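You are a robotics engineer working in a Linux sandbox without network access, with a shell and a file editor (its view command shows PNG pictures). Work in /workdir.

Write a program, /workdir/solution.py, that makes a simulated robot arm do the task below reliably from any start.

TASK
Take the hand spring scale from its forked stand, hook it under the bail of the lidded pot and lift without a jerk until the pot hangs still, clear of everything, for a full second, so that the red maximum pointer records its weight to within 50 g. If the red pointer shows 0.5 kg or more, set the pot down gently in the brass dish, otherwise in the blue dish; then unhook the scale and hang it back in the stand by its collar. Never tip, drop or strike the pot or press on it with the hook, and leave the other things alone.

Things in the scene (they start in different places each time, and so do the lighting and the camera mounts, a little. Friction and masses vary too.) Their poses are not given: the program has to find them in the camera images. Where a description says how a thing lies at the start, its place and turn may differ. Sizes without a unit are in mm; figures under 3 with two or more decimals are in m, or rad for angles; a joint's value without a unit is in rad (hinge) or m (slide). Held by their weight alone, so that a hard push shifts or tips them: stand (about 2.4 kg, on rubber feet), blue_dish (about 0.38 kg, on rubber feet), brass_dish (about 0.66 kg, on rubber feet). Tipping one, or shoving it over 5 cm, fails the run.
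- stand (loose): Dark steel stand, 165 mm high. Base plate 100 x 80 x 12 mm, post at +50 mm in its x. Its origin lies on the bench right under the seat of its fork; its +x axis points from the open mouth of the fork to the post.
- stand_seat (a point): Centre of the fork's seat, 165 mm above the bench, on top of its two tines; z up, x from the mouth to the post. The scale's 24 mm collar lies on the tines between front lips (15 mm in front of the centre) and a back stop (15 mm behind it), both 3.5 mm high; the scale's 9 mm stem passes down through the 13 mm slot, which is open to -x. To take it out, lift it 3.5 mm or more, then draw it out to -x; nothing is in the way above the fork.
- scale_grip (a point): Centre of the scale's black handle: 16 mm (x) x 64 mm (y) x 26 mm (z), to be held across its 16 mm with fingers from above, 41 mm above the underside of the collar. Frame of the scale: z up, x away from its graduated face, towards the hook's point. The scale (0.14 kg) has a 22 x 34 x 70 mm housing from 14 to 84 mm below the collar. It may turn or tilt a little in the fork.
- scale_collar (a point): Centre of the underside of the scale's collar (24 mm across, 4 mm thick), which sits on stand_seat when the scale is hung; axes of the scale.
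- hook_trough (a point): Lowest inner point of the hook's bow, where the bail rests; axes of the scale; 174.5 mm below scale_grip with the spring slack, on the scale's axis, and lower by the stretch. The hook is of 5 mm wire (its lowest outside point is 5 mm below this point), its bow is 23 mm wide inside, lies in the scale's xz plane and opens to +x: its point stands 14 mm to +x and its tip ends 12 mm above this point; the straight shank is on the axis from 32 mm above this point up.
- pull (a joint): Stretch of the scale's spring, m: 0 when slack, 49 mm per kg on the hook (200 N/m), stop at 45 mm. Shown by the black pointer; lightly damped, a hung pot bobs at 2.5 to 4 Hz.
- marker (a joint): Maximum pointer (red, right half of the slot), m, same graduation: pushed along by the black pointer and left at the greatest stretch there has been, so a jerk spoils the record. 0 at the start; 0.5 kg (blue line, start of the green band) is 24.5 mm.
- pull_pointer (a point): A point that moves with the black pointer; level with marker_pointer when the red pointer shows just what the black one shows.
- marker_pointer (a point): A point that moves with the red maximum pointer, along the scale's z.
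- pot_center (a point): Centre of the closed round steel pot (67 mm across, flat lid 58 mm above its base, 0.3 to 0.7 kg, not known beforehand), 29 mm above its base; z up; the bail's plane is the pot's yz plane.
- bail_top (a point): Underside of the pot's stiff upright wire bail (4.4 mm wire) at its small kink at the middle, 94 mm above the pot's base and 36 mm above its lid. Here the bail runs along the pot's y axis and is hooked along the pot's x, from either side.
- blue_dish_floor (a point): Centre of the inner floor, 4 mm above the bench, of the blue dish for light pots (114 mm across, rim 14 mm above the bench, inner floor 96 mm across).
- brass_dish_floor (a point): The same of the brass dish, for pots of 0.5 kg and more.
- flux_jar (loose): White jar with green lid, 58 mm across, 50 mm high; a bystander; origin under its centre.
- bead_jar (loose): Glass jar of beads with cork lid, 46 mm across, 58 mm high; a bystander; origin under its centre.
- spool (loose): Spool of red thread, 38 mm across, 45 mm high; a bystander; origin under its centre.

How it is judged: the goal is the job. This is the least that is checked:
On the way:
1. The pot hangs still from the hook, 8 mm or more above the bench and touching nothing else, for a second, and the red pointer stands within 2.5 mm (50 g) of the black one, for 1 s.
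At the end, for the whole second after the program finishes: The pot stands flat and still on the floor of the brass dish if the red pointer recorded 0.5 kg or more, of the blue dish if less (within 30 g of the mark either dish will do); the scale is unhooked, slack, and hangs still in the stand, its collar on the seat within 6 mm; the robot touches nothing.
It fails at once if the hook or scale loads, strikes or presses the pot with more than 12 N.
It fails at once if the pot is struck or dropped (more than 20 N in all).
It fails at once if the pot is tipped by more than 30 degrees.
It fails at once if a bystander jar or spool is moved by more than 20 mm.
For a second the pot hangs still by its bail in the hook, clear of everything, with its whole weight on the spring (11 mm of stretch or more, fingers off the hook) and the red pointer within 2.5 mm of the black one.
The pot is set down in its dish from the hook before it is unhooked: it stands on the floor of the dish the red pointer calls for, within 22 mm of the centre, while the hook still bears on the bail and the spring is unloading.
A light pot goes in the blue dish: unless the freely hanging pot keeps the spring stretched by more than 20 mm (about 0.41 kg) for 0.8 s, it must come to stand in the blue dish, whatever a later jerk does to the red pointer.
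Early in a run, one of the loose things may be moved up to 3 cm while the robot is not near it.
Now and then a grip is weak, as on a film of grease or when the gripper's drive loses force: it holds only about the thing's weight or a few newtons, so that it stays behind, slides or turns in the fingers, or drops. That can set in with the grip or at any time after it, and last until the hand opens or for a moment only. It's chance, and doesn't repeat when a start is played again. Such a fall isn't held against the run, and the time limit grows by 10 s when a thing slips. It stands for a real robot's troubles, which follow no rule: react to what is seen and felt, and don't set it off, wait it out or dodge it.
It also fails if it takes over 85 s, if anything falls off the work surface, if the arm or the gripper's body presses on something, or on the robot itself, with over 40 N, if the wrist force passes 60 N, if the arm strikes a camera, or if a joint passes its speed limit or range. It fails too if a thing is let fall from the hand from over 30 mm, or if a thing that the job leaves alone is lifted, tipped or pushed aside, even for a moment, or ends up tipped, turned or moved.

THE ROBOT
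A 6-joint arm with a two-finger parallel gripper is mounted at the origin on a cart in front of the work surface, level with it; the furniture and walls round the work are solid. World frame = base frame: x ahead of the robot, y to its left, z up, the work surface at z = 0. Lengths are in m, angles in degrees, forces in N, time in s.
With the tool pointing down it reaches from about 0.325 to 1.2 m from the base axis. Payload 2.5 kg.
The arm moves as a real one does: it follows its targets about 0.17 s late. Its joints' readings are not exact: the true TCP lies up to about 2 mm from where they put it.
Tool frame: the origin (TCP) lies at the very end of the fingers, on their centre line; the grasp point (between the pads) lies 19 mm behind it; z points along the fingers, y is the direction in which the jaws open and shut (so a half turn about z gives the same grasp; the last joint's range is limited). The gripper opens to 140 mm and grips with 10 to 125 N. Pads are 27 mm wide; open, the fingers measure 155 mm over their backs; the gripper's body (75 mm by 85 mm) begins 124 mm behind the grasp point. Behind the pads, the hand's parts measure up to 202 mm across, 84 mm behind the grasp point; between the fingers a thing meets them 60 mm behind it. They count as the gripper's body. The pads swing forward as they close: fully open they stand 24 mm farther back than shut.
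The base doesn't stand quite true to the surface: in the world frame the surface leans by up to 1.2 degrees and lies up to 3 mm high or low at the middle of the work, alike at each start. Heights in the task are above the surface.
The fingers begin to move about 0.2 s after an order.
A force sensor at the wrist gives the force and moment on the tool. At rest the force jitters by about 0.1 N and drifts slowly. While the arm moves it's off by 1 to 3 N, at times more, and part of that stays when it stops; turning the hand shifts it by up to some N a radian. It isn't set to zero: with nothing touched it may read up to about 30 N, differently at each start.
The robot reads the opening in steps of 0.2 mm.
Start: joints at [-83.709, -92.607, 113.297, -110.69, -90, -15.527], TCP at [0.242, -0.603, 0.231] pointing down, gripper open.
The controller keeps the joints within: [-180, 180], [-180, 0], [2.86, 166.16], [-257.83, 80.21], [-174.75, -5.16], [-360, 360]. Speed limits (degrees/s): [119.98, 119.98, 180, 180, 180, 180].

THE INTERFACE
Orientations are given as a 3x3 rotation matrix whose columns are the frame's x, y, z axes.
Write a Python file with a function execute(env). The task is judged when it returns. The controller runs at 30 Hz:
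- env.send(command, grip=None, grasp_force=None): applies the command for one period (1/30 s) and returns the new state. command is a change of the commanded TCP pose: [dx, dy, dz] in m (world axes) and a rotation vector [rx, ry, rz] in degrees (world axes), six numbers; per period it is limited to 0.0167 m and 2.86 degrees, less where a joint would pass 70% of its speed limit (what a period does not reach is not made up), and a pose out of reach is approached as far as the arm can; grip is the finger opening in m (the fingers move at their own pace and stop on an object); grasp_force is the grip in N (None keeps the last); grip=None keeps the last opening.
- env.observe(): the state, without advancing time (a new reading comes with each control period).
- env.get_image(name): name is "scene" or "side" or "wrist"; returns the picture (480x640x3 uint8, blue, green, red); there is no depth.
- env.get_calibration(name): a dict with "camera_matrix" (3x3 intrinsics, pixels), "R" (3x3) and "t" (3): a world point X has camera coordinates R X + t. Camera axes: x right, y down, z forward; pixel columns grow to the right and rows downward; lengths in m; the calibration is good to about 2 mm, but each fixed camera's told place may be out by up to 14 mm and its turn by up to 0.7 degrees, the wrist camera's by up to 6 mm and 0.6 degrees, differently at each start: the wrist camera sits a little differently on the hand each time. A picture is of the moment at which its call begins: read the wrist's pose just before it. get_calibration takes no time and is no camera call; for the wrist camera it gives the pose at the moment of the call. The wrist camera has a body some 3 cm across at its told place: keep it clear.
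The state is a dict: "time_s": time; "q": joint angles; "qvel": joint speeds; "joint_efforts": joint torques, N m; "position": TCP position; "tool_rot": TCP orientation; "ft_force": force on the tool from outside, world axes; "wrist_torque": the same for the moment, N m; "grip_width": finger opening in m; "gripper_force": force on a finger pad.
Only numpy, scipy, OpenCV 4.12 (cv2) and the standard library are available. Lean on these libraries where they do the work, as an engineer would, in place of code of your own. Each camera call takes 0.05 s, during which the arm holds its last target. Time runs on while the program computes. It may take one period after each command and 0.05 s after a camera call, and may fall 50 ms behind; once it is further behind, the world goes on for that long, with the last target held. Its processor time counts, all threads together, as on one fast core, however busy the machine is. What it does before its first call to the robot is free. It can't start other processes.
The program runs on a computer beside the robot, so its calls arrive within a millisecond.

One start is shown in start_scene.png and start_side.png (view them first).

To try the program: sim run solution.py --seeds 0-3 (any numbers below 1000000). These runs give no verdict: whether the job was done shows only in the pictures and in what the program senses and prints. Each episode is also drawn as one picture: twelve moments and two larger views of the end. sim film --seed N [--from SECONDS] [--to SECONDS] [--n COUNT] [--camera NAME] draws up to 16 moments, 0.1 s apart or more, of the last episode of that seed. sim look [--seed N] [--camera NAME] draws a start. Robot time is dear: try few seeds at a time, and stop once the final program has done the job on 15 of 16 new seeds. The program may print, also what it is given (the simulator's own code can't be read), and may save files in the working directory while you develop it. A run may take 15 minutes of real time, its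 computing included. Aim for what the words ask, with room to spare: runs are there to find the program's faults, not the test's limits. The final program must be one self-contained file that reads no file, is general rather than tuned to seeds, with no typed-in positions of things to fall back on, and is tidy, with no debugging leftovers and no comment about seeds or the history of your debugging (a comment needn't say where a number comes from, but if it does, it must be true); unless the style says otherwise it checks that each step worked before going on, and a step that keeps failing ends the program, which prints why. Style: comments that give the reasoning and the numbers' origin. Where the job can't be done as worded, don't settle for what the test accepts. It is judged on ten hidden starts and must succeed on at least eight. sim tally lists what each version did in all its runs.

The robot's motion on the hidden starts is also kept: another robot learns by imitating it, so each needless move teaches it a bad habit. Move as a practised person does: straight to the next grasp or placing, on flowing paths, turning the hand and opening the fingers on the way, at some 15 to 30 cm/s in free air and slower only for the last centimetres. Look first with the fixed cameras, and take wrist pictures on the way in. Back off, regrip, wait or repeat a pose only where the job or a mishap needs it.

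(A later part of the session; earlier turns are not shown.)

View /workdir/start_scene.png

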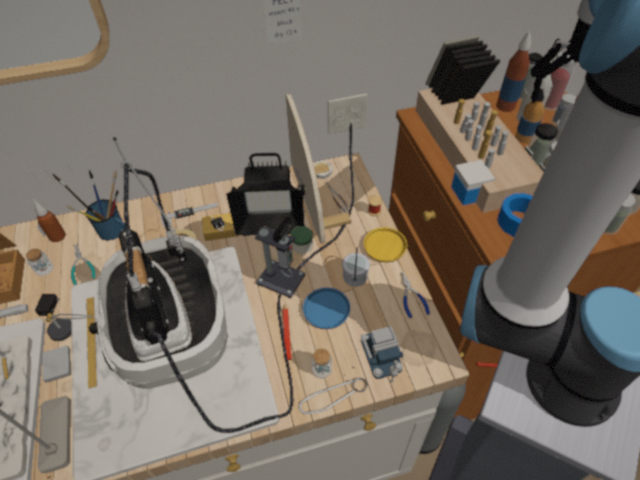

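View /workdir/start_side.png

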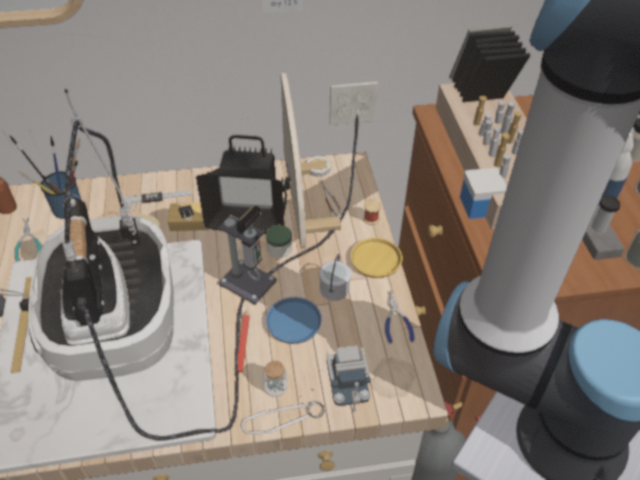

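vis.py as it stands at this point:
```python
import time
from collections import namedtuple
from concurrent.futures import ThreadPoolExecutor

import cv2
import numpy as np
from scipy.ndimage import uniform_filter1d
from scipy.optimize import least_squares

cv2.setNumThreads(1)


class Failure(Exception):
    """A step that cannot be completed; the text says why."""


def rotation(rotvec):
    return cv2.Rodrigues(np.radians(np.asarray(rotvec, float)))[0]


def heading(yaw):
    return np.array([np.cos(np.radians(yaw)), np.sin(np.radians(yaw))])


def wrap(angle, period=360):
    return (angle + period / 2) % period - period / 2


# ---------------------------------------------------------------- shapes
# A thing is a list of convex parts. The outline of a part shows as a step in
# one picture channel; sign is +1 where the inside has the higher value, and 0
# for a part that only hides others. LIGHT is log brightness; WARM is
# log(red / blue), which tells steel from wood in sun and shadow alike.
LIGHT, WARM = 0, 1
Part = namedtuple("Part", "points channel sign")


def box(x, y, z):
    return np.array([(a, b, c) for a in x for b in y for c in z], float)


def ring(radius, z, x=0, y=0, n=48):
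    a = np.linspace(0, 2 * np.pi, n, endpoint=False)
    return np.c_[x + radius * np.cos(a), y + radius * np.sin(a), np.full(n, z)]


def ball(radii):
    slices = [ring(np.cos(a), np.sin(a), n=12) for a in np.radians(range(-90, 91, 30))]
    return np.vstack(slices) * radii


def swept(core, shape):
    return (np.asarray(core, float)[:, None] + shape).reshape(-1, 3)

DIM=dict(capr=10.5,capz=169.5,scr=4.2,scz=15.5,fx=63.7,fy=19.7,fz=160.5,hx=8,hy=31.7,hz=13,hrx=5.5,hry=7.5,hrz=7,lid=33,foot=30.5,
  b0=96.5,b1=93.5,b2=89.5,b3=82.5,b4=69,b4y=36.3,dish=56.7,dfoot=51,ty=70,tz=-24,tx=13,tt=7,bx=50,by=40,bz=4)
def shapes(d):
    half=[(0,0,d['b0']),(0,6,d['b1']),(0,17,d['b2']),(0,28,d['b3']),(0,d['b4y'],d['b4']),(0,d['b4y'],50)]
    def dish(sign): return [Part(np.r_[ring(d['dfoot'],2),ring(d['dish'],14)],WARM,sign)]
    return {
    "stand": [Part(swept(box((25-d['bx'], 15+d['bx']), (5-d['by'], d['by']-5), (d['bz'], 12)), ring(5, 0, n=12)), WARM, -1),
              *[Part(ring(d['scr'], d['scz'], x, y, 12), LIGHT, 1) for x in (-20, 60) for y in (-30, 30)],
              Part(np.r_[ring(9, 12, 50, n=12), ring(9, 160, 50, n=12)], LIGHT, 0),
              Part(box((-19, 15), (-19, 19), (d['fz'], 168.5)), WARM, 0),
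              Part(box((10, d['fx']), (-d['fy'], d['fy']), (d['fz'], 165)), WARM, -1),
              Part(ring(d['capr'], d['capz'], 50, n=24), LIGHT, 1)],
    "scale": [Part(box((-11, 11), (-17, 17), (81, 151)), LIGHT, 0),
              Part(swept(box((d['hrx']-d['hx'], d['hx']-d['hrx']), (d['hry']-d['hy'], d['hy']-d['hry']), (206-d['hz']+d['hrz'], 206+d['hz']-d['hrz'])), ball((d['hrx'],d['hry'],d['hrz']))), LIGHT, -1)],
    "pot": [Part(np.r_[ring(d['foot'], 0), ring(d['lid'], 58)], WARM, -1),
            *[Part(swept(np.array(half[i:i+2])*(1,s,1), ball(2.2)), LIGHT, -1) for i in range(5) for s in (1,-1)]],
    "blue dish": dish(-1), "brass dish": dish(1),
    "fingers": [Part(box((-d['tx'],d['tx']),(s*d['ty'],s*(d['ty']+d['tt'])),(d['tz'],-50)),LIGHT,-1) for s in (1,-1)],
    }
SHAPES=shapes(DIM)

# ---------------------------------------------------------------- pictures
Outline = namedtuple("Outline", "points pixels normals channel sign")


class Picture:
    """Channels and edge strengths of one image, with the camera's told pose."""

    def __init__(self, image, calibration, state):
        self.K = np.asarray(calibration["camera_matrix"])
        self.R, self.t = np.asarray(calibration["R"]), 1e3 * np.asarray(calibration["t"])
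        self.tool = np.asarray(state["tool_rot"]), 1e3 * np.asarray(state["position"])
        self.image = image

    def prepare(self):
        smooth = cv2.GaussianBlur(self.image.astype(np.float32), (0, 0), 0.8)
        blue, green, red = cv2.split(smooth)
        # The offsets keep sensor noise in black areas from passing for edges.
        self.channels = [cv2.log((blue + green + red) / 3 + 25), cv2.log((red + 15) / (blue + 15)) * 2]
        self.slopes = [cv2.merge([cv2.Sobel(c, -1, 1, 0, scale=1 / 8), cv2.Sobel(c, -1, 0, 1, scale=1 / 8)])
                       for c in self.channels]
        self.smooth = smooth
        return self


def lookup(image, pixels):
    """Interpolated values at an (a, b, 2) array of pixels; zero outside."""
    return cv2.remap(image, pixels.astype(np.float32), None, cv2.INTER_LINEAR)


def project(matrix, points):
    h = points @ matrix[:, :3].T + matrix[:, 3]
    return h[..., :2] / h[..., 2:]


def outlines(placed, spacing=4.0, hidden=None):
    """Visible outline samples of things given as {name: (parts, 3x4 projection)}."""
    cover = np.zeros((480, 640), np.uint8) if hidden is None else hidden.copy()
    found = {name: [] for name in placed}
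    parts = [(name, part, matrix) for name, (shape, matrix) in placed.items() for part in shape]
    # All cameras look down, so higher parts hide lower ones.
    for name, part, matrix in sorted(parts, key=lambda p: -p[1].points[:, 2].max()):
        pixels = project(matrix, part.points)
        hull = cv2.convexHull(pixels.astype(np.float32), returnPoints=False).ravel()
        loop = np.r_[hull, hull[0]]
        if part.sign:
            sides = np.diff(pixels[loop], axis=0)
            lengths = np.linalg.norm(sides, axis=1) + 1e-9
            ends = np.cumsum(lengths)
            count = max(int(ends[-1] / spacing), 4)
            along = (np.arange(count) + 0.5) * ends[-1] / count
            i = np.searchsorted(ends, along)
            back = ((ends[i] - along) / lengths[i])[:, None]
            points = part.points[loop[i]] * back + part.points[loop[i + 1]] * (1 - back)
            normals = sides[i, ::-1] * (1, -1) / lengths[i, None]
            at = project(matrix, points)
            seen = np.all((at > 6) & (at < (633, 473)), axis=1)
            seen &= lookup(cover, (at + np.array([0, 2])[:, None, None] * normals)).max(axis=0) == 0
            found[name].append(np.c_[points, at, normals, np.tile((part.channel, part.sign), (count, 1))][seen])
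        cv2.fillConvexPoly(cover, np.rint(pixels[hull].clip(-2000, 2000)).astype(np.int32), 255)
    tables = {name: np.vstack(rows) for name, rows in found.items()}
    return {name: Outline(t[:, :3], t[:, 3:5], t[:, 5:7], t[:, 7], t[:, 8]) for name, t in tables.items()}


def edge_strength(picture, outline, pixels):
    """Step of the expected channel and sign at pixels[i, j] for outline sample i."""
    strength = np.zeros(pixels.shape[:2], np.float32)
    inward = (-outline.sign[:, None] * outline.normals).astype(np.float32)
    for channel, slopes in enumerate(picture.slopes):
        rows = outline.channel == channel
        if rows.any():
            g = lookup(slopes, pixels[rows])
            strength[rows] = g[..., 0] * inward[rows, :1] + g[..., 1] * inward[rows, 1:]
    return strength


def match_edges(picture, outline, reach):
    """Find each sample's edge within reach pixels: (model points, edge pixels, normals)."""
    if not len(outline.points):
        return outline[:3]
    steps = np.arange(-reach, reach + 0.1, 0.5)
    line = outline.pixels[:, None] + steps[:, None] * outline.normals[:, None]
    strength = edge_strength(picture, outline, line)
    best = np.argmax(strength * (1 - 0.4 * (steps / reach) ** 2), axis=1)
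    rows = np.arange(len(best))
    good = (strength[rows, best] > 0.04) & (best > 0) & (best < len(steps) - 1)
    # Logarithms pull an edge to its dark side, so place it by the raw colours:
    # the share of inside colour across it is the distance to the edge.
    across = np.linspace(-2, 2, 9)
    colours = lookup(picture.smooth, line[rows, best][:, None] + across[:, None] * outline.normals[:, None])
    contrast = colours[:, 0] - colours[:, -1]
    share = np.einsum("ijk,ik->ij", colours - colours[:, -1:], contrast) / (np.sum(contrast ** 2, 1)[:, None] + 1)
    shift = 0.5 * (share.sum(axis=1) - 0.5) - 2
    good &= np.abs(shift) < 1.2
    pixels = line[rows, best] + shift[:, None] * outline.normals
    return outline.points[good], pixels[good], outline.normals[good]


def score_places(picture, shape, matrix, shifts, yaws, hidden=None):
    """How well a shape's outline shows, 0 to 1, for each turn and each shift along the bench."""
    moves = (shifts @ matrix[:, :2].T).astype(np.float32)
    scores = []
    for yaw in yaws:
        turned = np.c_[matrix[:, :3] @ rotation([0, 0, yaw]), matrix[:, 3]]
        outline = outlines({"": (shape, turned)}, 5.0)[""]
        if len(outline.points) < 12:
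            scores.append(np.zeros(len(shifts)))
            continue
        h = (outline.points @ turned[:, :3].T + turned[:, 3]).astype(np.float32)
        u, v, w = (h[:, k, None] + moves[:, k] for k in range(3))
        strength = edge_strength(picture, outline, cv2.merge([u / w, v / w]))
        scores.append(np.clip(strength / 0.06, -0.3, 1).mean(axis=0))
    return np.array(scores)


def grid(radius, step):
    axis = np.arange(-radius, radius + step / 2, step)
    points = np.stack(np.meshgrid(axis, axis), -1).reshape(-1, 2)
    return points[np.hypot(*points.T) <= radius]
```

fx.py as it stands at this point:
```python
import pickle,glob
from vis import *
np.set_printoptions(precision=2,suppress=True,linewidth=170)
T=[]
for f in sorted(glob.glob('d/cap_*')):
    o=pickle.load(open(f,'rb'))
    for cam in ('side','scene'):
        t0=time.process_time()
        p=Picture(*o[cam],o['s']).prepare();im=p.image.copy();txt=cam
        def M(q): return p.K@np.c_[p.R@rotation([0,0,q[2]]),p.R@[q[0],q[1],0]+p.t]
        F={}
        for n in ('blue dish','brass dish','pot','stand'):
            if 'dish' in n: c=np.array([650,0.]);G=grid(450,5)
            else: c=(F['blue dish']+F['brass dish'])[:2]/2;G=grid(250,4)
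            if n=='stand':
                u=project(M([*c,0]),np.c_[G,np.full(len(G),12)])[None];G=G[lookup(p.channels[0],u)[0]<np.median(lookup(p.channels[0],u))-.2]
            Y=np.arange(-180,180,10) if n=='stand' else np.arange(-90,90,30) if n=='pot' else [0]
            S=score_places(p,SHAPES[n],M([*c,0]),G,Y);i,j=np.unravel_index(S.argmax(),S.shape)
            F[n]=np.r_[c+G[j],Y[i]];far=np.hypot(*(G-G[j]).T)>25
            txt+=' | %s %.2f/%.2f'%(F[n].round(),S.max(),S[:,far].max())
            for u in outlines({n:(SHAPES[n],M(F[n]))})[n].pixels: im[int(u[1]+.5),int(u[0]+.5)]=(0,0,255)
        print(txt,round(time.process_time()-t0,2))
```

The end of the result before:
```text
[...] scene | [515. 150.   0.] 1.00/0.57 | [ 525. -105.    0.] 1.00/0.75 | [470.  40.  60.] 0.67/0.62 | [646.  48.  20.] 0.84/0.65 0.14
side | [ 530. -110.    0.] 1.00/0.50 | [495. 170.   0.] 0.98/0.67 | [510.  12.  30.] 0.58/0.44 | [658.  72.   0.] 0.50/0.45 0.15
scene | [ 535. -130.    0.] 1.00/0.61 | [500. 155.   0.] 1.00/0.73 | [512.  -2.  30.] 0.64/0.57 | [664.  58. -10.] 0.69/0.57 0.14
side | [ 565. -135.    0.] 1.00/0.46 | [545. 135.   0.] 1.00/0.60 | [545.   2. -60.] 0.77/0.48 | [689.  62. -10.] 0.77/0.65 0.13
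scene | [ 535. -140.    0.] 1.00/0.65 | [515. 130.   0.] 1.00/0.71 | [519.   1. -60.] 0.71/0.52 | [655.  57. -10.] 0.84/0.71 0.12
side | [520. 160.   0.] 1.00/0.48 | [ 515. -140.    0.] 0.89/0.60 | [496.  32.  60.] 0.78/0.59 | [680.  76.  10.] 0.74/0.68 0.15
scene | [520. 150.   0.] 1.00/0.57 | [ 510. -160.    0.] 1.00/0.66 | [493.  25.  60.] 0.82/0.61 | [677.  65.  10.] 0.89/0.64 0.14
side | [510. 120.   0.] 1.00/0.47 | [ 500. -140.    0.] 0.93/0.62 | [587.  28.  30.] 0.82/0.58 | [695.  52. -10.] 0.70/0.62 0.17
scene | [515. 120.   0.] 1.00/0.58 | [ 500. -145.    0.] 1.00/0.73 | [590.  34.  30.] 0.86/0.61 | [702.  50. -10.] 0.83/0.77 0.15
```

```bash
cd /workdir; cat > col.py <<'E'
import pickle,glob
from vis import *
T=[]
for f in sorted(glob.glob('d/cap_*'))[2:11]:
    o=pickle.load(open(f,'rb'))
    for cam in ('side','scene'):
        p=Picture(*o[cam],o['s']).prepare();T.append(cv2.resize(p.channels[1][190:380,200:440],(320,240)))
for f in sorted(glob.glob('d/sv_*')):
    o=pickle.load(open(f,'rb'))
    for i in (1,2,3): T.append(cv2.resize(Picture(*o['w'][i]).prepare().channels[1],(320,240)))
T[-1][:20]=np.linspace(-1,1.5,320)
m=np.vstack([np.hstack(T[k:k+6]) for k in range(0,30,6)])
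cv2.imwrite('d/m.png',cv2.applyColorMap(np.clip((m+1)*102,0,255).astype('u1'),cv2.COLORMAP_TURBO))
I=[pickle.load(open(f,'rb'))['w'][i][0] for f in sorted(glob.glob('d/sv_*'))[1:] for i in (1,3,4)]
cv2.imwrite('d/m2.png',np.vstack([np.hstack(I[k:k+3]) for k in (0,3,6)]))
E
python3 col.py
```

View /workdir/d/m.png

View /workdir/d/m2.png

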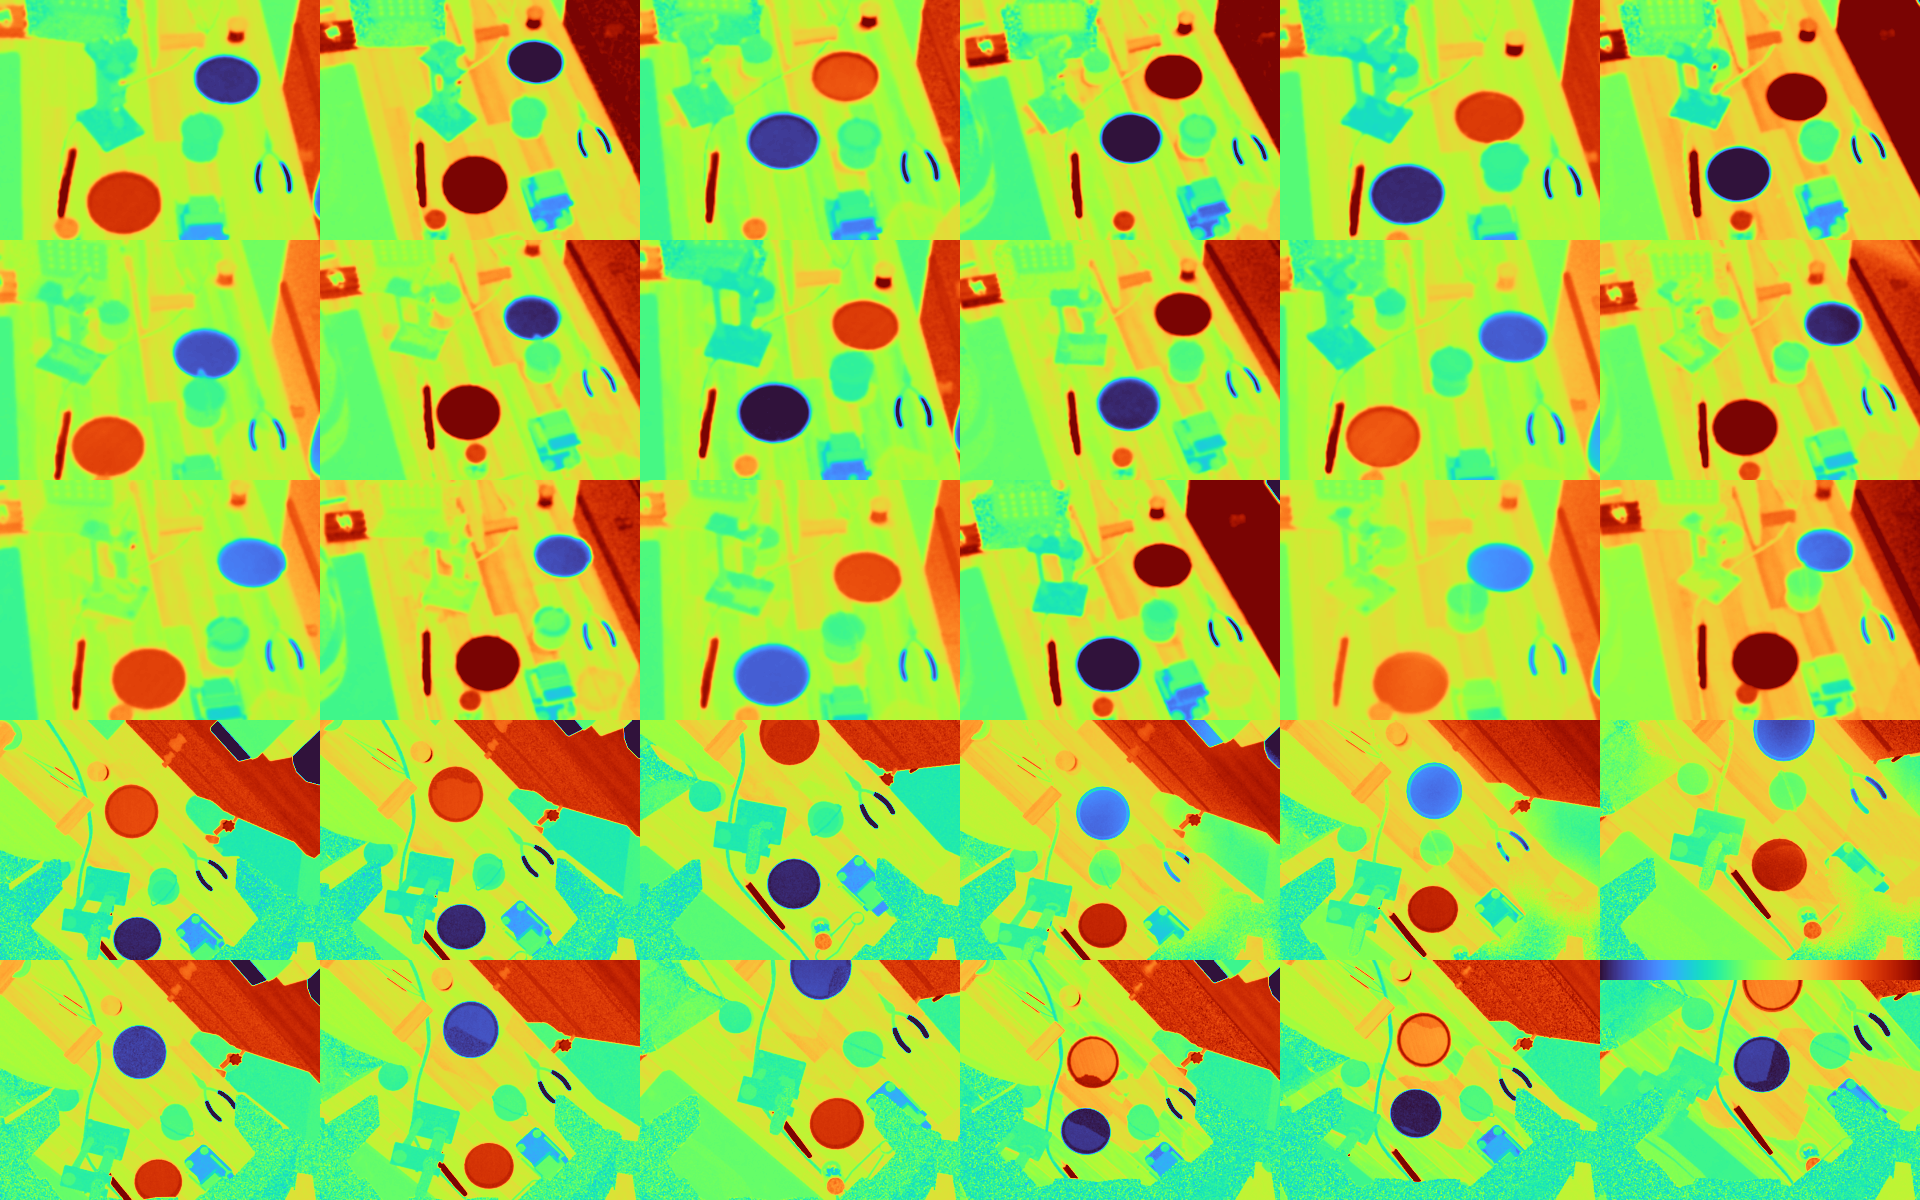

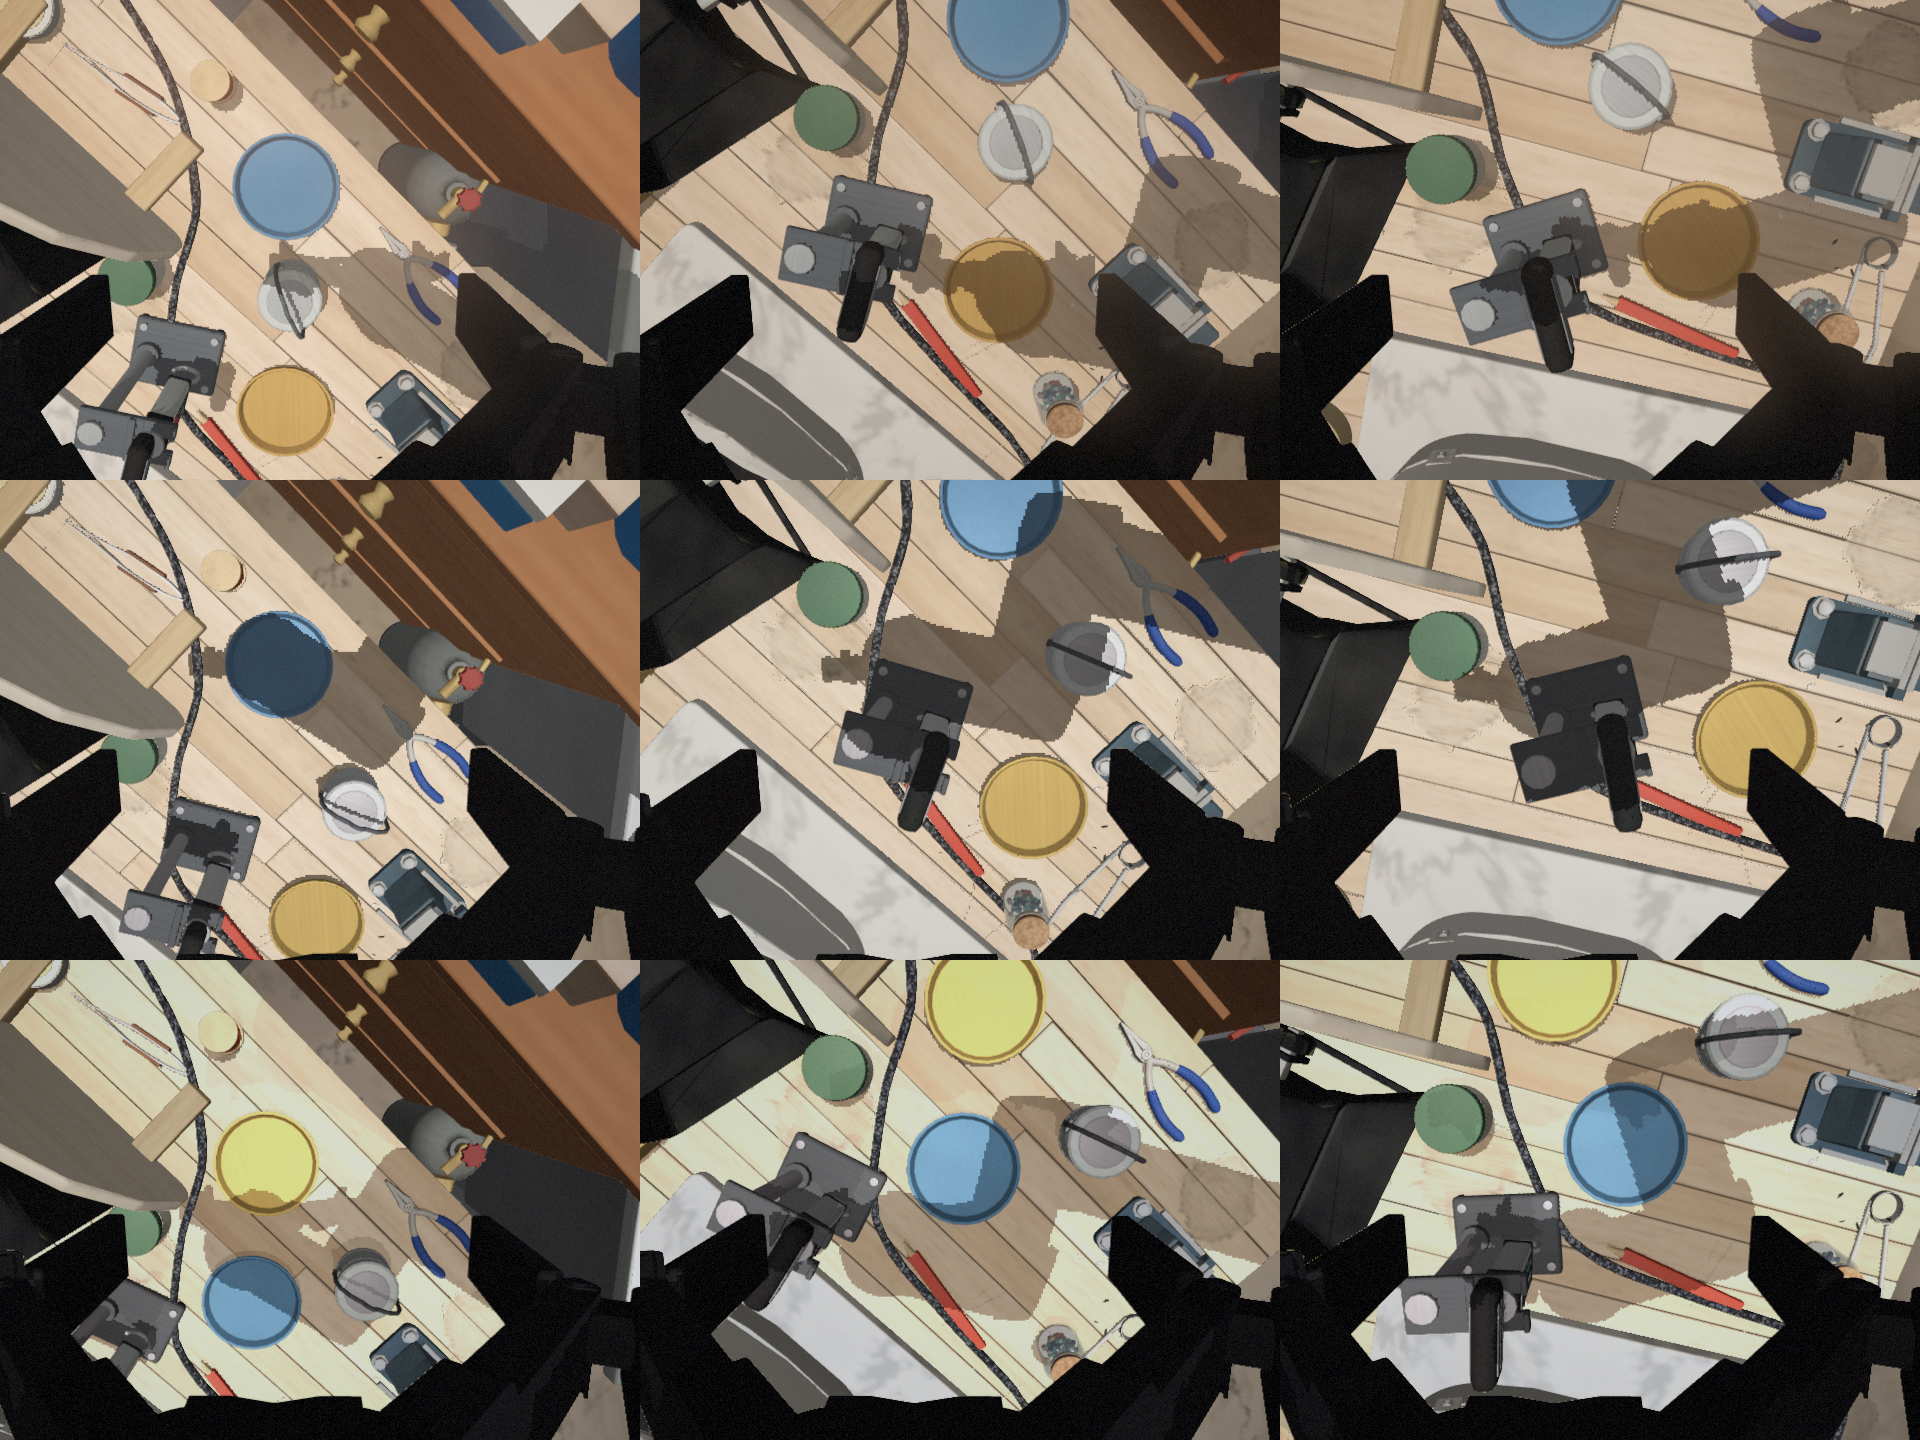

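```bash
cd /workdir; python3 - <<'E'
s=open('vis.py').read()
a=s.index('DIM=dict');b=s.index('# ---------------------------------------------------------------- pictures')
s=s[:a]+'''
# Sizes are the task's where it gives them; the rest were fitted to wrist pictures.
SEAT_Z = 165
GRIP_Z = SEAT_Z + 41
BAIL_HALF = np.array([(0, 0, 96.5), (0, 6, 93.5), (0, 17, 89.5), (0, 28, 82.5), (0, 36.3, 69), (0, 36.3, 50)])
DISH = np.r_[ring(51, 2), ring(56.7, 14)]
HANDLE = swept(box((-2.5, 2.5), (-24.2, 24.2), (GRIP_Z - 6, GRIP_Z + 6)), ball((5.5, 7.5, 7)))
SHAPES = {
    "stand": [Part(swept(box((-25, 65), (-35, 35), (4, 12)), ring(5, 0, n=12)), DARK, -1),
              *[Part(ring(4.2, 15.5, x, y, 12), LIGHT, 1) for x in (-20, 60) for y in (-30, 30)],  # screws
              Part(np.r_[ring(7.5, 16, 50, n=12), ring(7.5, 160, 50, n=12)], LIGHT, 0),  # post
              Part(box((-19, 15), (-19, 19), (160.5, 168.5)), LIGHT, 0),  # tines
              Part(box((10, 63.7), (-19.7, 19.7), (160.5, SEAT_Z)), DARK, -1),  # fork plate
              Part(ring(10.5, 169.5, 50, n=24), LIGHT, 1)],  # the post's cap
    "scale": [Part(box((-11, 11), (-17, 17), (SEAT_Z - 84, SEAT_Z - 14)), LIGHT, 0),
              Part(HANDLE, LIGHT, -1)],
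    "pot": [Part(np.r_[ring(30.5, 0), ring(33, 58)], WARM, -1),
            *[Part(swept(BAIL_HALF[i:i + 2] * (1, side, 1), ball(2.2)), LIGHT, -1)
              for i in range(5) for side in (1, -1)]],
    "blue dish": [Part(DISH, WARM, -1)],
    "brass dish": [Part(DISH, WARM, 1)],
}
OPEN_PADS = [Part(box((-13, 13), (70 * side, 77 * side), (-24, -45)), LIGHT, -1) for side in (1, -1)]


def hand_hulls(opening):
    """Generous convex covers of the fingers and links, in the tool frame."""
    y, z = opening / 2, -24 * (opening / 140) ** 2
    pad = box((-15, 15), (y - 1.5, y + 10), (z + 1, z - 70))
    link = np.r_[box((-19, 19), (y - 1.5, y + 30), (z - 55, z - 85)), box((-38, 38), (0, 65), (-140,))]
    return [hull * (1, side, 1) for hull in (pad, link) for side in (1, -1)]


'''+s[b:]
s=s.replace("LIGHT, WARM = 0, 1","LIGHT, WARM, DARK = 0, 1, 2")
s=s.replace('''        self.channels = [cv2.log((blue + green + red) / 3 + 25), cv2.log((red + 15) / (blue + 15)) * 2]
''','''        light, warm = cv2.log((blue + green + red) / 3 + 25), 2 * cv2.log((red + 25) / (blue + 25))
        self.channels = [light, warm, 0.6 * warm + 0.5 * light]
''').replace("        self.image = image\n",'        self.opening = 1e3 * state["grip_width"]\n        self.image = image\n')
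s=s.replace('''            strength[rows] = g[..., 0] * inward[rows, :1] + g[..., 1] * inward[rows, 1:]
''','''            nx, ny = inward[rows, :1], inward[rows, 1:]
            strength[rows] = g[..., 0] * nx + g[..., 1] * ny - np.abs(g[..., 0] * ny - g[..., 1] * nx)
''').replace('> 0.04) &','> 0.025) &')
s=s.replace('''        strength = edge_strength(picture, outline, cv2.merge([u / w, v / w]))
        scores.append(np.clip(strength / 0.06, -0.3, 1).mean(axis=0))''','''        strength = edge_strength(picture, outline, cv2.merge([u / w, v / w]))
        shown = np.clip(strength / 0.05, 0, 1)
        # Every kind of edge must show: a geometric mean over the channels.
        kinds = [(shown[outline.channel == c].sum(axis=0) + 1) / (np.sum(outline.channel == c) + 2)
                 for c in np.unique(outline.channel)]
        scores.append(np.prod(kinds, axis=0) ** (1 / len(kinds)))''').replace("shifts, yaws, hidden=None)","shifts, yaws)")
s+='''

# ---------------------------------------------------------------- the scene
Sighting = namedtuple("Sighting", "picture name points pixels normals")
BENCH_PIVOT = np.array([580.0, 0, 0])
PRIORS = {"camera": (np.zeros(9), np.array([3, 3, 3, 0.35, 0.35, 0.35, 0.7, 2, 2])),
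          "bench": (np.array([-2, -0.27, -0.05]), np.array([2, 0.5, 0.5]))}


class Scene:
    def __init__(self):
        self.values = {name: mean.copy() for name, (mean, _) in PRIORS.items()}
        self.sightings = []

    def __getitem__(self, name):
        return self.values[name]

    def frame(self, pose, values=None):
        height, *lean = (values or self.values)["bench"]
        bench = rotation([*lean, 0])
        origin = BENCH_PIVOT + bench @ (np.array([pose[0], pose[1], height]) - BENCH_PIVOT)
        return bench @ rotation([0, 0, pose[2]]), origin

    def matrix(self, picture, frame, values=None):
        error = (values or self.values)["camera"]
        K = picture.K.copy()
        K[:2, :2] *= 1 + error[6] / 100
        K[:2, 2] += error[7:]
        offset = picture.R @ frame[1] + picture.t - error[:3]
        return K @ rotation(-error[3:6]) @ np.column_stack([picture.R @ frame[0], offset])

    def view(self, picture, name, values=None):
        frame = picture.tool if name == "pads" else self.frame((values or self.values)[name], values)
        return self.matrix(picture, frame, values)

    def misfit(self, s, values):
        return np.einsum("ij,ij->i", project(self.view(s.picture, s.name, values), s.points) - s.pixels, s.normals)

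    def adjust(self, values, names, sightings, tolerance=0.6):
        cuts = np.cumsum([len(values[name]) for name in names])[:-1]

        def unpack(x):
            return {**values, **dict(zip(names, np.split(x, cuts)))}

        def residuals(x):
            trial = unpack(x + start)
            misfit = np.concatenate([self.misfit(s, trial) for s in sightings]) / tolerance
            rows = [0.5 * np.sign(misfit) * np.sqrt(np.log1p(misfit ** 2))]
            for name in names:
                mean, spread = PRIORS.get(name, (values[name], (20, 20, 0.01 if "dish" in name else 20)))
                rows.append((trial[name] - mean) / spread)
            return np.concatenate(rows)

        start = np.concatenate([values[name] for name in names])
        return unpack(start + least_squares(residuals, 0 * start, x_scale=10, ftol=2e-3, max_nfev=6).x)

    def hand_mask(self, picture):
        mask = np.zeros((480, 640), np.uint8)
        matrix = self.view(picture, "pads")
        for hull in hand_hulls(picture.opening):
            cv2.fillConvexPoly(mask, cv2.convexHull(project(matrix, hull).astype(np.int32)), 255)
        return mask

    def search(self, picture, shape, around, radius, step, yaws):
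        shifts = grid(radius, step)
        scores = score_places(picture, shape, self.matrix(picture, self.frame([*around[:2], 0])), shifts, yaws)
        turn, place = np.unravel_index(scores.argmax(), scores.shape)
        return np.r_[around[:2] + shifts[place], yaws[turn]]

    def fit(self, picture, name, values, hidden, others=()):
        for reach in (5, 2.5):
            placed = {n: (SHAPES[n], self.view(picture, n, values)) for n in (name, *others)}
            outline = outlines(placed, 3.5, hidden)[name]
            seen = Sighting(picture, name, *match_edges(picture, outline, reach))
            if len(seen.points) < 20:
                return values[name], seen, 0
            values = self.adjust(values, [name], [seen], reach / 4)
        return values[name], seen, np.sum(np.abs(self.misfit(seen, values)) < 0.9) / len(outline.points)
'''
open('vis.py','w').write(s)
E
sed -i "s/S=score_places(p,SHAPES\[n\],/S=score_places(p,SHAPES[n]+(SHAPES['scale'] if n=='stand' else []),/" fx.py; python3 fx.py
cat > off.py <<'E'
import pickle,glob
from vis import *
np.set_printoptions(precision=2,suppress=True,linewidth=170)
for f in sorted(glob.glob('d/sv_*')):
    o=pickle.load(open(f,'rb'));S=Scene();W=[Picture(*w).prepare() for w in o['w'][1:]]
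    V=S.values;c=np.array([560,0.]);t=time.process_time()
    for n in ('blue dish','brass dish'):V[n]=S.search(W[0],SHAPES[n],c,250,4,[0])
    V['pot']=S.search(W[1],SHAPES['pot'],c,150,2.5,np.arange(-90,90,10))
    V['scale']=V['stand']=S.search(W[2],SHAPES['stand']+SHAPES['scale'],c,250,3,np.arange(-50,50,5));print(time.process_time()-t)
    G=[]
    for w in W:
        h=S.hand_mask(w);q=[];t=time.process_time()
        for n in SHAPES:
            oth={'stand':['scale'],'scale':['stand']}.get(n,['stand','scale'])
            p=S.search(w,SHAPES[n],S[n],10,2,S[n][2]+np.array([0]))
            p,s,k=S.fit(w,n,{**S.values,n:p},h,oth);q.append(k)
            if k>.45: G.append(s);S.values[n]=p
        O=outlines({'':(OPEN_PADS,S.view(w,'pads'))},3)[''];G.append(Sighting(w,'pads',*match_edges(w,O,16 if w is W[0] else 3)))
        t1=time.process_time()
        S.values=S.adjust(S.values,list(S.values),G,2 if w is W[0] else .6)
        if w is W[0]: G.pop()
        print(np.array(q),'%.2f %.2f'%(t1-t,time.process_time()-t1),*[S[n] for n in ('camera','bench','stand','scale','pot')])
    print([round(float(np.median(np.abs(np.concatenate([S.misfit(s,S.values) for s in G if s.name==n])))),2) for n in [*SHAPES,'pads']])
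E
OPENBLAS_NUM_THREADS=1 python3 off.py
```

```text
side | [ 530. -145.    0.] 0.97/0.43 | [535. 120.   0.] 0.97/0.51 | [ 502. -126.  -90.] 0.52/0.52 | [638.  58. -10.] 0.63/0.41 0.21
scene | [ 540. -130.    0.] 0.96/0.47 | [545. 130.   0.] 0.96/0.62 | [ 540. -102.  -60.] 0.62/0.60 | [648.  70. -10.] 0.69/0.43 0.17
side | [520. 155.   0.] 0.97/0.50 | [ 525. -140.    0.] 0.97/0.56 | [452.   2. -60.] 0.59/0.54 | [568.  30. -10.] 0.75/0.50 0.17
scene | [525. 135.   0.] 0.96/0.60 | [ 530. -165.    0.] 0.96/0.56 | [458. -21. -60.] 0.57/0.49 | [574.  11. -10.] 0.73/0.44 0.15
side | [ 550. -150.    0.] 0.97/0.41 | [510. 165.   0.] 0.97/0.53 | [496.  -2.  60.] 0.62/0.48 | [616.  66. -20.] 0.68/0.50 0.19
scene | [ 550. -140.    0.] 0.96/0.49 | [510. 170.   0.] 0.96/0.55 | [ 532. -119.  -90.] 0.62/0.57 | [616.  73. -20.] 0.69/0.43 0.17
side | [565.  65.   0.] 0.97/0.43 | [ 560. -105.    0.] 0.97/0.52 | [564.  90. -30.] 0.58/0.57 | [704.  82. -30.] 0.65/0.50 0.19
scene | [570.  55.   0.] 0.96/0.52 | [ 575. -120.    0.] 0.96/0.56 | [550.  66. -90.] 0.61/0.61 | [710.  78. -30.] 0.71/0.47 0.16
side | [555. 160.   0.] 0.97/0.55 | [545. -40.   0.] 0.97/0.54 | [460.  42. -60.] 0.53/0.48 | [672.  62.  10.] 0.71/0.42 0.17
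scene | [530. 165.   0.] 0.96/0.50 | [525. -40.   0.] 0.96/0.58 | [442.  48. -60.] 0.57/0.50 | [650.  68.  10.] 0.69/0.42 0.16
side | [535. -90.   0.] 0.97/0.40 | [535. 160.   0.] 0.96/0.54 | [509. -75. -90.] 0.47/0.46 | [673.  61.  10.] 0.62/0.41 0.18
scene | [ 535. -100.    0.] 0.96/0.46 | [535. 150.   0.] 0.96/0.55 | [541. -77. -60.] 0.61/0.58 | [681.  55.  10.] 0.63/0.41 0.15
side | [540. 120.   0.] 0.97/0.49 | [ 535. -115.    0.] 0.97/0.49 | [480.   8. -30.] 0.72/0.58 | [656.  40.  20.] 0.68/0.42 0.17
scene | [545. 120.   0.] 0.96/0.46 | [ 545. -120.    0.] 0.96/0.54 | [487.   6. -30.] 0.71/0.55 | [663.  42.  20.] 0.70/0.45 0.15
side | [ 520. -135.    0.] 0.97/0.39 | [540. 160.   0.] 0.97/0.53 | [540.  10. -90.] 0.54/0.48 | [704.  62. -10.] 0.67/0.41 0.18
scene | [ 500. -135.    0.] 0.96/0.46 | [530. 155.   0.] 0.96/0.56 | [ 481. -112.  -90.] 0.61/0.55 | [689.  60. -10.] 0.63/0.42 0.16
side | [ 505. -180.    0.] 0.97/0.41 | [500. 120.   0.] 0.97/0.54 | [440.   8. -30.] 0.68/0.46 | [628.  12.  20.] 0.60/0.39 0.17
scene | [ 525. -170.    0.] 0.96/0.51 | [520. 130.   0.] 0.96/0.56 | [456.  18. -30.] 0.63/0.53 | [644.  26.  20.] 0.62/0.41 0.15
side | [515. 165.   0.] 0.97/0.39 | [525. -80.   0.] 0.97/0.46 | [518. 184. -30.] 0.55/0.48 | [638.  68.  20.] 0.62/0.42 0.17
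scene | [515. 150.   0.] 0.96/0.48 | [ 525. -105.    0.] 0.96/0.56 | [530. 168. -30.] 0.58/0.54 | [646.  48.  20.] 0.64/0.42 0.16
side | [ 530. -110.    0.] 0.97/0.42 | [495. 170.   0.] 0.94/0.58 | [510.  12. -60.] 0.45/0.45 | [658.  72.   0.] 0.52/0.33 0.17
scene | [ 535. -130.    0.] 0.96/0.49 | [500. 155.   0.] 0.96/0.59 | [ 516. -110.  -90.] 0.60/0.52 | [664.  54.   0.] 0.52/0.41 0.16
side | [ 565. -135.    0.] 0.97/0.43 | [545. 135.   0.] 0.97/0.53 | [545.   2. -60.] 0.69/0.51 | [689.  62. -10.] 0.69/0.46 0.15
scene | [ 535. -140.    0.] 0.96/0.51 | [515. 130.   0.] 0.96/0.62 | [519.   1. -60.] 0.68/0.53 | [659.  57. -10.] 0.70/0.46 0.15
side | [520. 160.   0.] 0.96/0.42 | [ 510. -145.    0.] 0.87/0.49 | [497.  34.  60.] 0.70/0.54 | [681.  78.  10.] 0.69/0.45 0.17
scene | [520. 150.   0.] 0.96/0.45 | [ 510. -155.    0.] 0.96/0.52 | [493.  24.  60.] 0.70/0.55 | [677.  68.  10.] 0.63/0.47 0.17
side | [510. 120.   0.] 0.97/0.40 | [ 500. -145.    0.] 0.88/0.54 | [587.  30.  30.] 0.66/0.56 | [695.  54. -10.] 0.67/0.42 0.19
scene | [515. 120.   0.] 0.96/0.53 | [ 505. -150.    0.] 0.93/0.59 | [592.  27.  30.] 0.66/0.55 | [704.  51. -10.] 0.65/0.42 0.16
1.2664849189999998
[0.83 0.   0.   0.   0.72] 0.02 0.01 [ 0.01 -2.95  0.4   0.14  0.02  0.24 -0.13 -0.09  0.32] [-2.62 -0.17 -0.07] [589.46   9.17 -10.58] [589.  14. -10.] [480.   -2.5 -40. ]
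[0.92 0.   0.75 0.   0.82] 0.02 0.03 [-0.43 -3.16  1.71  0.18  0.13  0.33 -0.56 -0.34 -0.44] [-4.44  0.17 -0.23] [589.47  10.23 -10.9 ] [589.  14. -10.] [480.28  -4.76 -44.76]
[0.8  0.76 0.79 0.98 1.  ] 0.03 0.05 [-0.82 -3.01  1.86  0.35  0.27  0.33 -0.68  0.02 -1.53] [-3.87 -0.23 -0.11] [588.75   9.43 -10.79] [588.34   9.91  -8.31] [479.9   -5.84 -44.69]
[0.84 0.76 0.9  0.99 0.  ] 0.02 0.06 [-0.56 -2.56  1.96  0.39  0.25  0.34 -0.72  0.49 -0.64] [-4.58 -0.49 -0.14] [589.25   8.54 -10.87] [588.99  10.65  -8.78] [480.27  -6.48 -44.56]
[0.8  0.7  0.83 1.   0.  ] 0.03 0.08 [-0.68 -2.46  2.43  0.54  0.25  0.37 -0.98  0.11 -1.67] [-3.57 -0.62 -0.18] [588.96   7.98 -11.03] [588.58   7.9   -8.37] [480.03  -7.08 -44.56]
[0.77 0.75 0.74 0.97 1.  ] 0.03 0.10 [-0.65 -2.39  2.61  0.67  0.15  0.42 -1.1  -0.88 -2.71] [-2.96 -0.67 -0.2 ] [588.79   7.57 -11.11] [588.46   7.41  -8.44] [479.86  -7.39 -44.53]
[0.83 0.9  0.74 0.98 0.  ] 0.02 0.12 [-0.96 -2.27  2.75  0.75  0.21  0.43 -1.2  -1.09 -3.1 ] [-2.67 -0.73 -0.13] [588.33   7.28 -11.12] [588.14   7.15  -8.37] [479.46  -7.71 -44.49]
[0.77 0.94 0.83 0.96 0.87] 0.03 0.21 [-1.25 -3.35  2.3   0.45  0.27  0.45 -0.89 -1.26 -3.23] [-3.46 -0.38 -0.05] [587.88   9.2  -11.14] [587.68   8.98  -8.42] [479.06  -5.75 -44.64]
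[0.98 0.   0.82 0.98 0.  ] 0.02 0.15 [-1.27 -3.34  2.39  0.39  0.28  0.45 -0.92 -1.16 -2.7 ] [-3.59 -0.38 -0.04] [587.88   9.21 -11.13] [587.64   8.97  -8.41] [478.98  -5.8  -44.62]
[1.   0.   0.8  0.98 0.7 ] 0.02 0.22 [-1.31 -3.32  2.44  0.35  0.31  0.44 -0.95 -0.97 -2.26] [-3.74 -0.37 -0.02] [587.83   9.18 -11.09] [587.58   8.99  -8.4 ] [478.9   -5.87 -44.6 ]
[0.9  0.91 0.83 0.99 0.92] 0.03 0.20 [-1.33 -3.36  2.43  0.37  0.35  0.43 -0.95 -0.62 -2.54] [-3.69 -0.37 -0.02] [587.85   9.22 -11.08] [587.63   8.98  -8.4 ] [478.95  -5.86 -44.64]
[0.97 0.   0.81 1.   0.  ] 0.02 0.22 [-1.29 -3.31  2.38  0.37  0.34  0.43 -0.92 -0.6  -2.44] [-3.74 -0.37 -0.02] [587.87   9.16 -11.07] [587.62   8.96  -8.41] [478.93  -5.9  -44.63]
[0.29, 0.43, 0.29, 0.23, 0.28, 0.26]
1.184146149
[0.   0.   0.89 0.98 0.  ] 0.02 0.02 [ 4.03 -2.15 -0.92  0.08  0.21 -0.04 -0.19 -0.81  0.25] [-2.4  -0.22 -0.07] [652.  62. -15.] [652.  62. -15.] [532.51 -26.81  21.37]
[0.89 0.   0.75 0.98 0.  ] 0.02 0.03 [ 4.81 -2.01  0.62  0.18  0.18  0.23 -0.45 -0.29 -0.02] [-3.85  0.02  0.07] [645.81  59.52 -13.26] [652.  62. -15.] [532.88 -27.38  20.9 ]
[0.88 0.72 0.73 0.98 0.95] 0.03 0.05 [ 5.63 -1.45  1.25  0.32 -0.    0.29 -0.71 -0.24  0.13] [-3.64 -0.42 -0.01] [647.26  58.26 -13.39] [646.95  58.38 -16.77] [533.85 -28.84  20.95]
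[0.98 0.9  0.72 0.98 0.97] 0.03 0.07 [ 5.02 -1.85  1.33  0.18  0.11  0.31 -0.73 -0.65  0.31] [-3.75 -0.32  0.18] [646.37  58.99 -13.48] [645.97  58.92 -16.44] [532.87 -28.05  21.  ]
[0.96 0.   0.82 1.   1.  ] 0.03 0.11 [ 5.43 -1.95  1.21  0.15  0.03  0.3  -0.64 -0.46  0.24] [-4.01 -0.32  0.05] [647.    59.16 -13.55] [646.64  59.   -16.52] [533.45 -27.81  20.89]
[0.96 0.96 0.7  1.   1.  ] 0.03 0.11 [ 5.47 -2.09  1.62  0.16  0.01  0.3  -0.84 -0.45 -0.15] [-3.3  -0.31 -0.  ] [647.09  59.16 -13.64] [646.78  58.97 -16.62] [533.56 -27.73  20.88]
[0.26, 0.29, 0.32, 0.29, 0.26, 0.21]
1.2393534399999995
[0. 0. 0. 1. 0.] 0.02 0.01 [ 1.11 -0.52  2.23  0.01  0.05  0.05 -0.07 -0.26 -0.21] [-2.87 -0.18 -0.06] [613.  68. -15.] [613.  68. -15.] [472.5   7.5  70. ]
[0.82 0.   0.87 0.97 0.  ] 0.03 0.02 [ 1.03 -0.56  3.26  0.1   0.11  0.11 -0.48 -0.22 -1.04] [-4.73  0.15  0.12] [612.33  68.95 -15.81] [613.  68. -15.] [470.9    9.02  67.72]
[0.78 0.83 0.88 1.   0.8 ] 0.03 0.05 [ 0.9  -0.15  3.27  0.22  0.03  0.13 -0.46 -1.3  -0.96] [-4.98 -0.19 -0.06] [611.65  68.44 -15.94] [610.39  68.86 -17.79] [470.99   7.73  67.66]
[0.84 0.75 0.75 1.   0.73] 0.03 0.07 [ 0.21  0.4   3.5   0.27  0.23  0.14 -0.62 -1.1  -0.11] [-5.2  -0.39  0.14] [610.71  67.65 -15.96] [609.97  67.62 -19.07] [469.97   6.75  67.6 ]
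[0.85 0.86 0.88 0.97 0.79] 0.03 0.12 [ 0.49  0.2   3.7   0.24  0.23  0.13 -0.69 -0.36 -0.39] [-4.53 -0.3  -0.02] [611.19  67.84 -15.99] [610.89  67.74 -19.65] [470.56   7.04  67.56]
[0.87 0.61 0.86 0.86 0.54] 0.03 0.12 [ 0.49  0.1   3.81  0.22  0.26  0.13 -0.76 -0.08 -0.38] [-4.14 -0.27 -0.03] [611.27  67.9  -16.03] [610.89  67.8  -19.7 ] [470.67   7.08  67.58]
[0.23, 0.32, 0.24, 0.24, 0.31, 0.26]
1.2868587489999994
[0.   0.   0.   0.   0.57] 0.01 0.01 [-0.08  3.62 -0.11 -0.2  -0.04 -0.16 -0.42 -0.03 -0.92] [-2.87 -0.21 -0.04] [706.  71. -30.] [706.  71. -30.] [462.5   7.5  60. ]
[0.   0.   0.78 1.   0.84] 0.02 0.02 [-0.41  3.61  0.43 -0.19 -0.01 -0.19 -0.89 -0.5  -1.29] [-4.29 -0.02 -0.04] [706.  71. -30.] [706.  71. -30.] [458.42  17.85  66.26]
[0.86 0.   0.77 1.   0.68] 0.03 0.04 [-0.39  5.21  0.39  0.12  0.   -0.19 -0.94 -0.28  0.23] [-4.88 -0.44  0.13] [706.39  76.37 -27.44] [706.  71. -30.] [458.72  13.77  64.91]
[0.88 0.   0.75 1.   0.76] 0.03 0.08 [-0.88  4.95 -0.1   0.07  0.16 -0.18 -0.71 -0.01 -0.1 ] [-5.49 -0.34  0.35] [705.7   77.12 -27.46] [706.  71. -30.] [458.06  14.32  64.87]
[0.  0.  0.8 1.  0.9] 0.02 0.08 [-0.43  4.91 -0.27  0.03  0.04 -0.17 -0.6  -0.06  0.13] [-5.65 -0.36  0.3 ] [706.18  77.1  -27.48] [706.  71. -30.] [458.67  14.43  64.78]
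[0.88 0.86 0.8  1.   0.89] 0.03 0.10 [-0.31  4.76  0.25 -0.01 -0.03 -0.18 -0.84 -0.44  0.15] [-4.92 -0.25  0.16] [706.38  77.1  -27.56] [706.08  77.18 -32.74] [458.91  14.61  64.76]
[0.29, 0.35, 0.28, 0.21, 0.33, 0.27]
```

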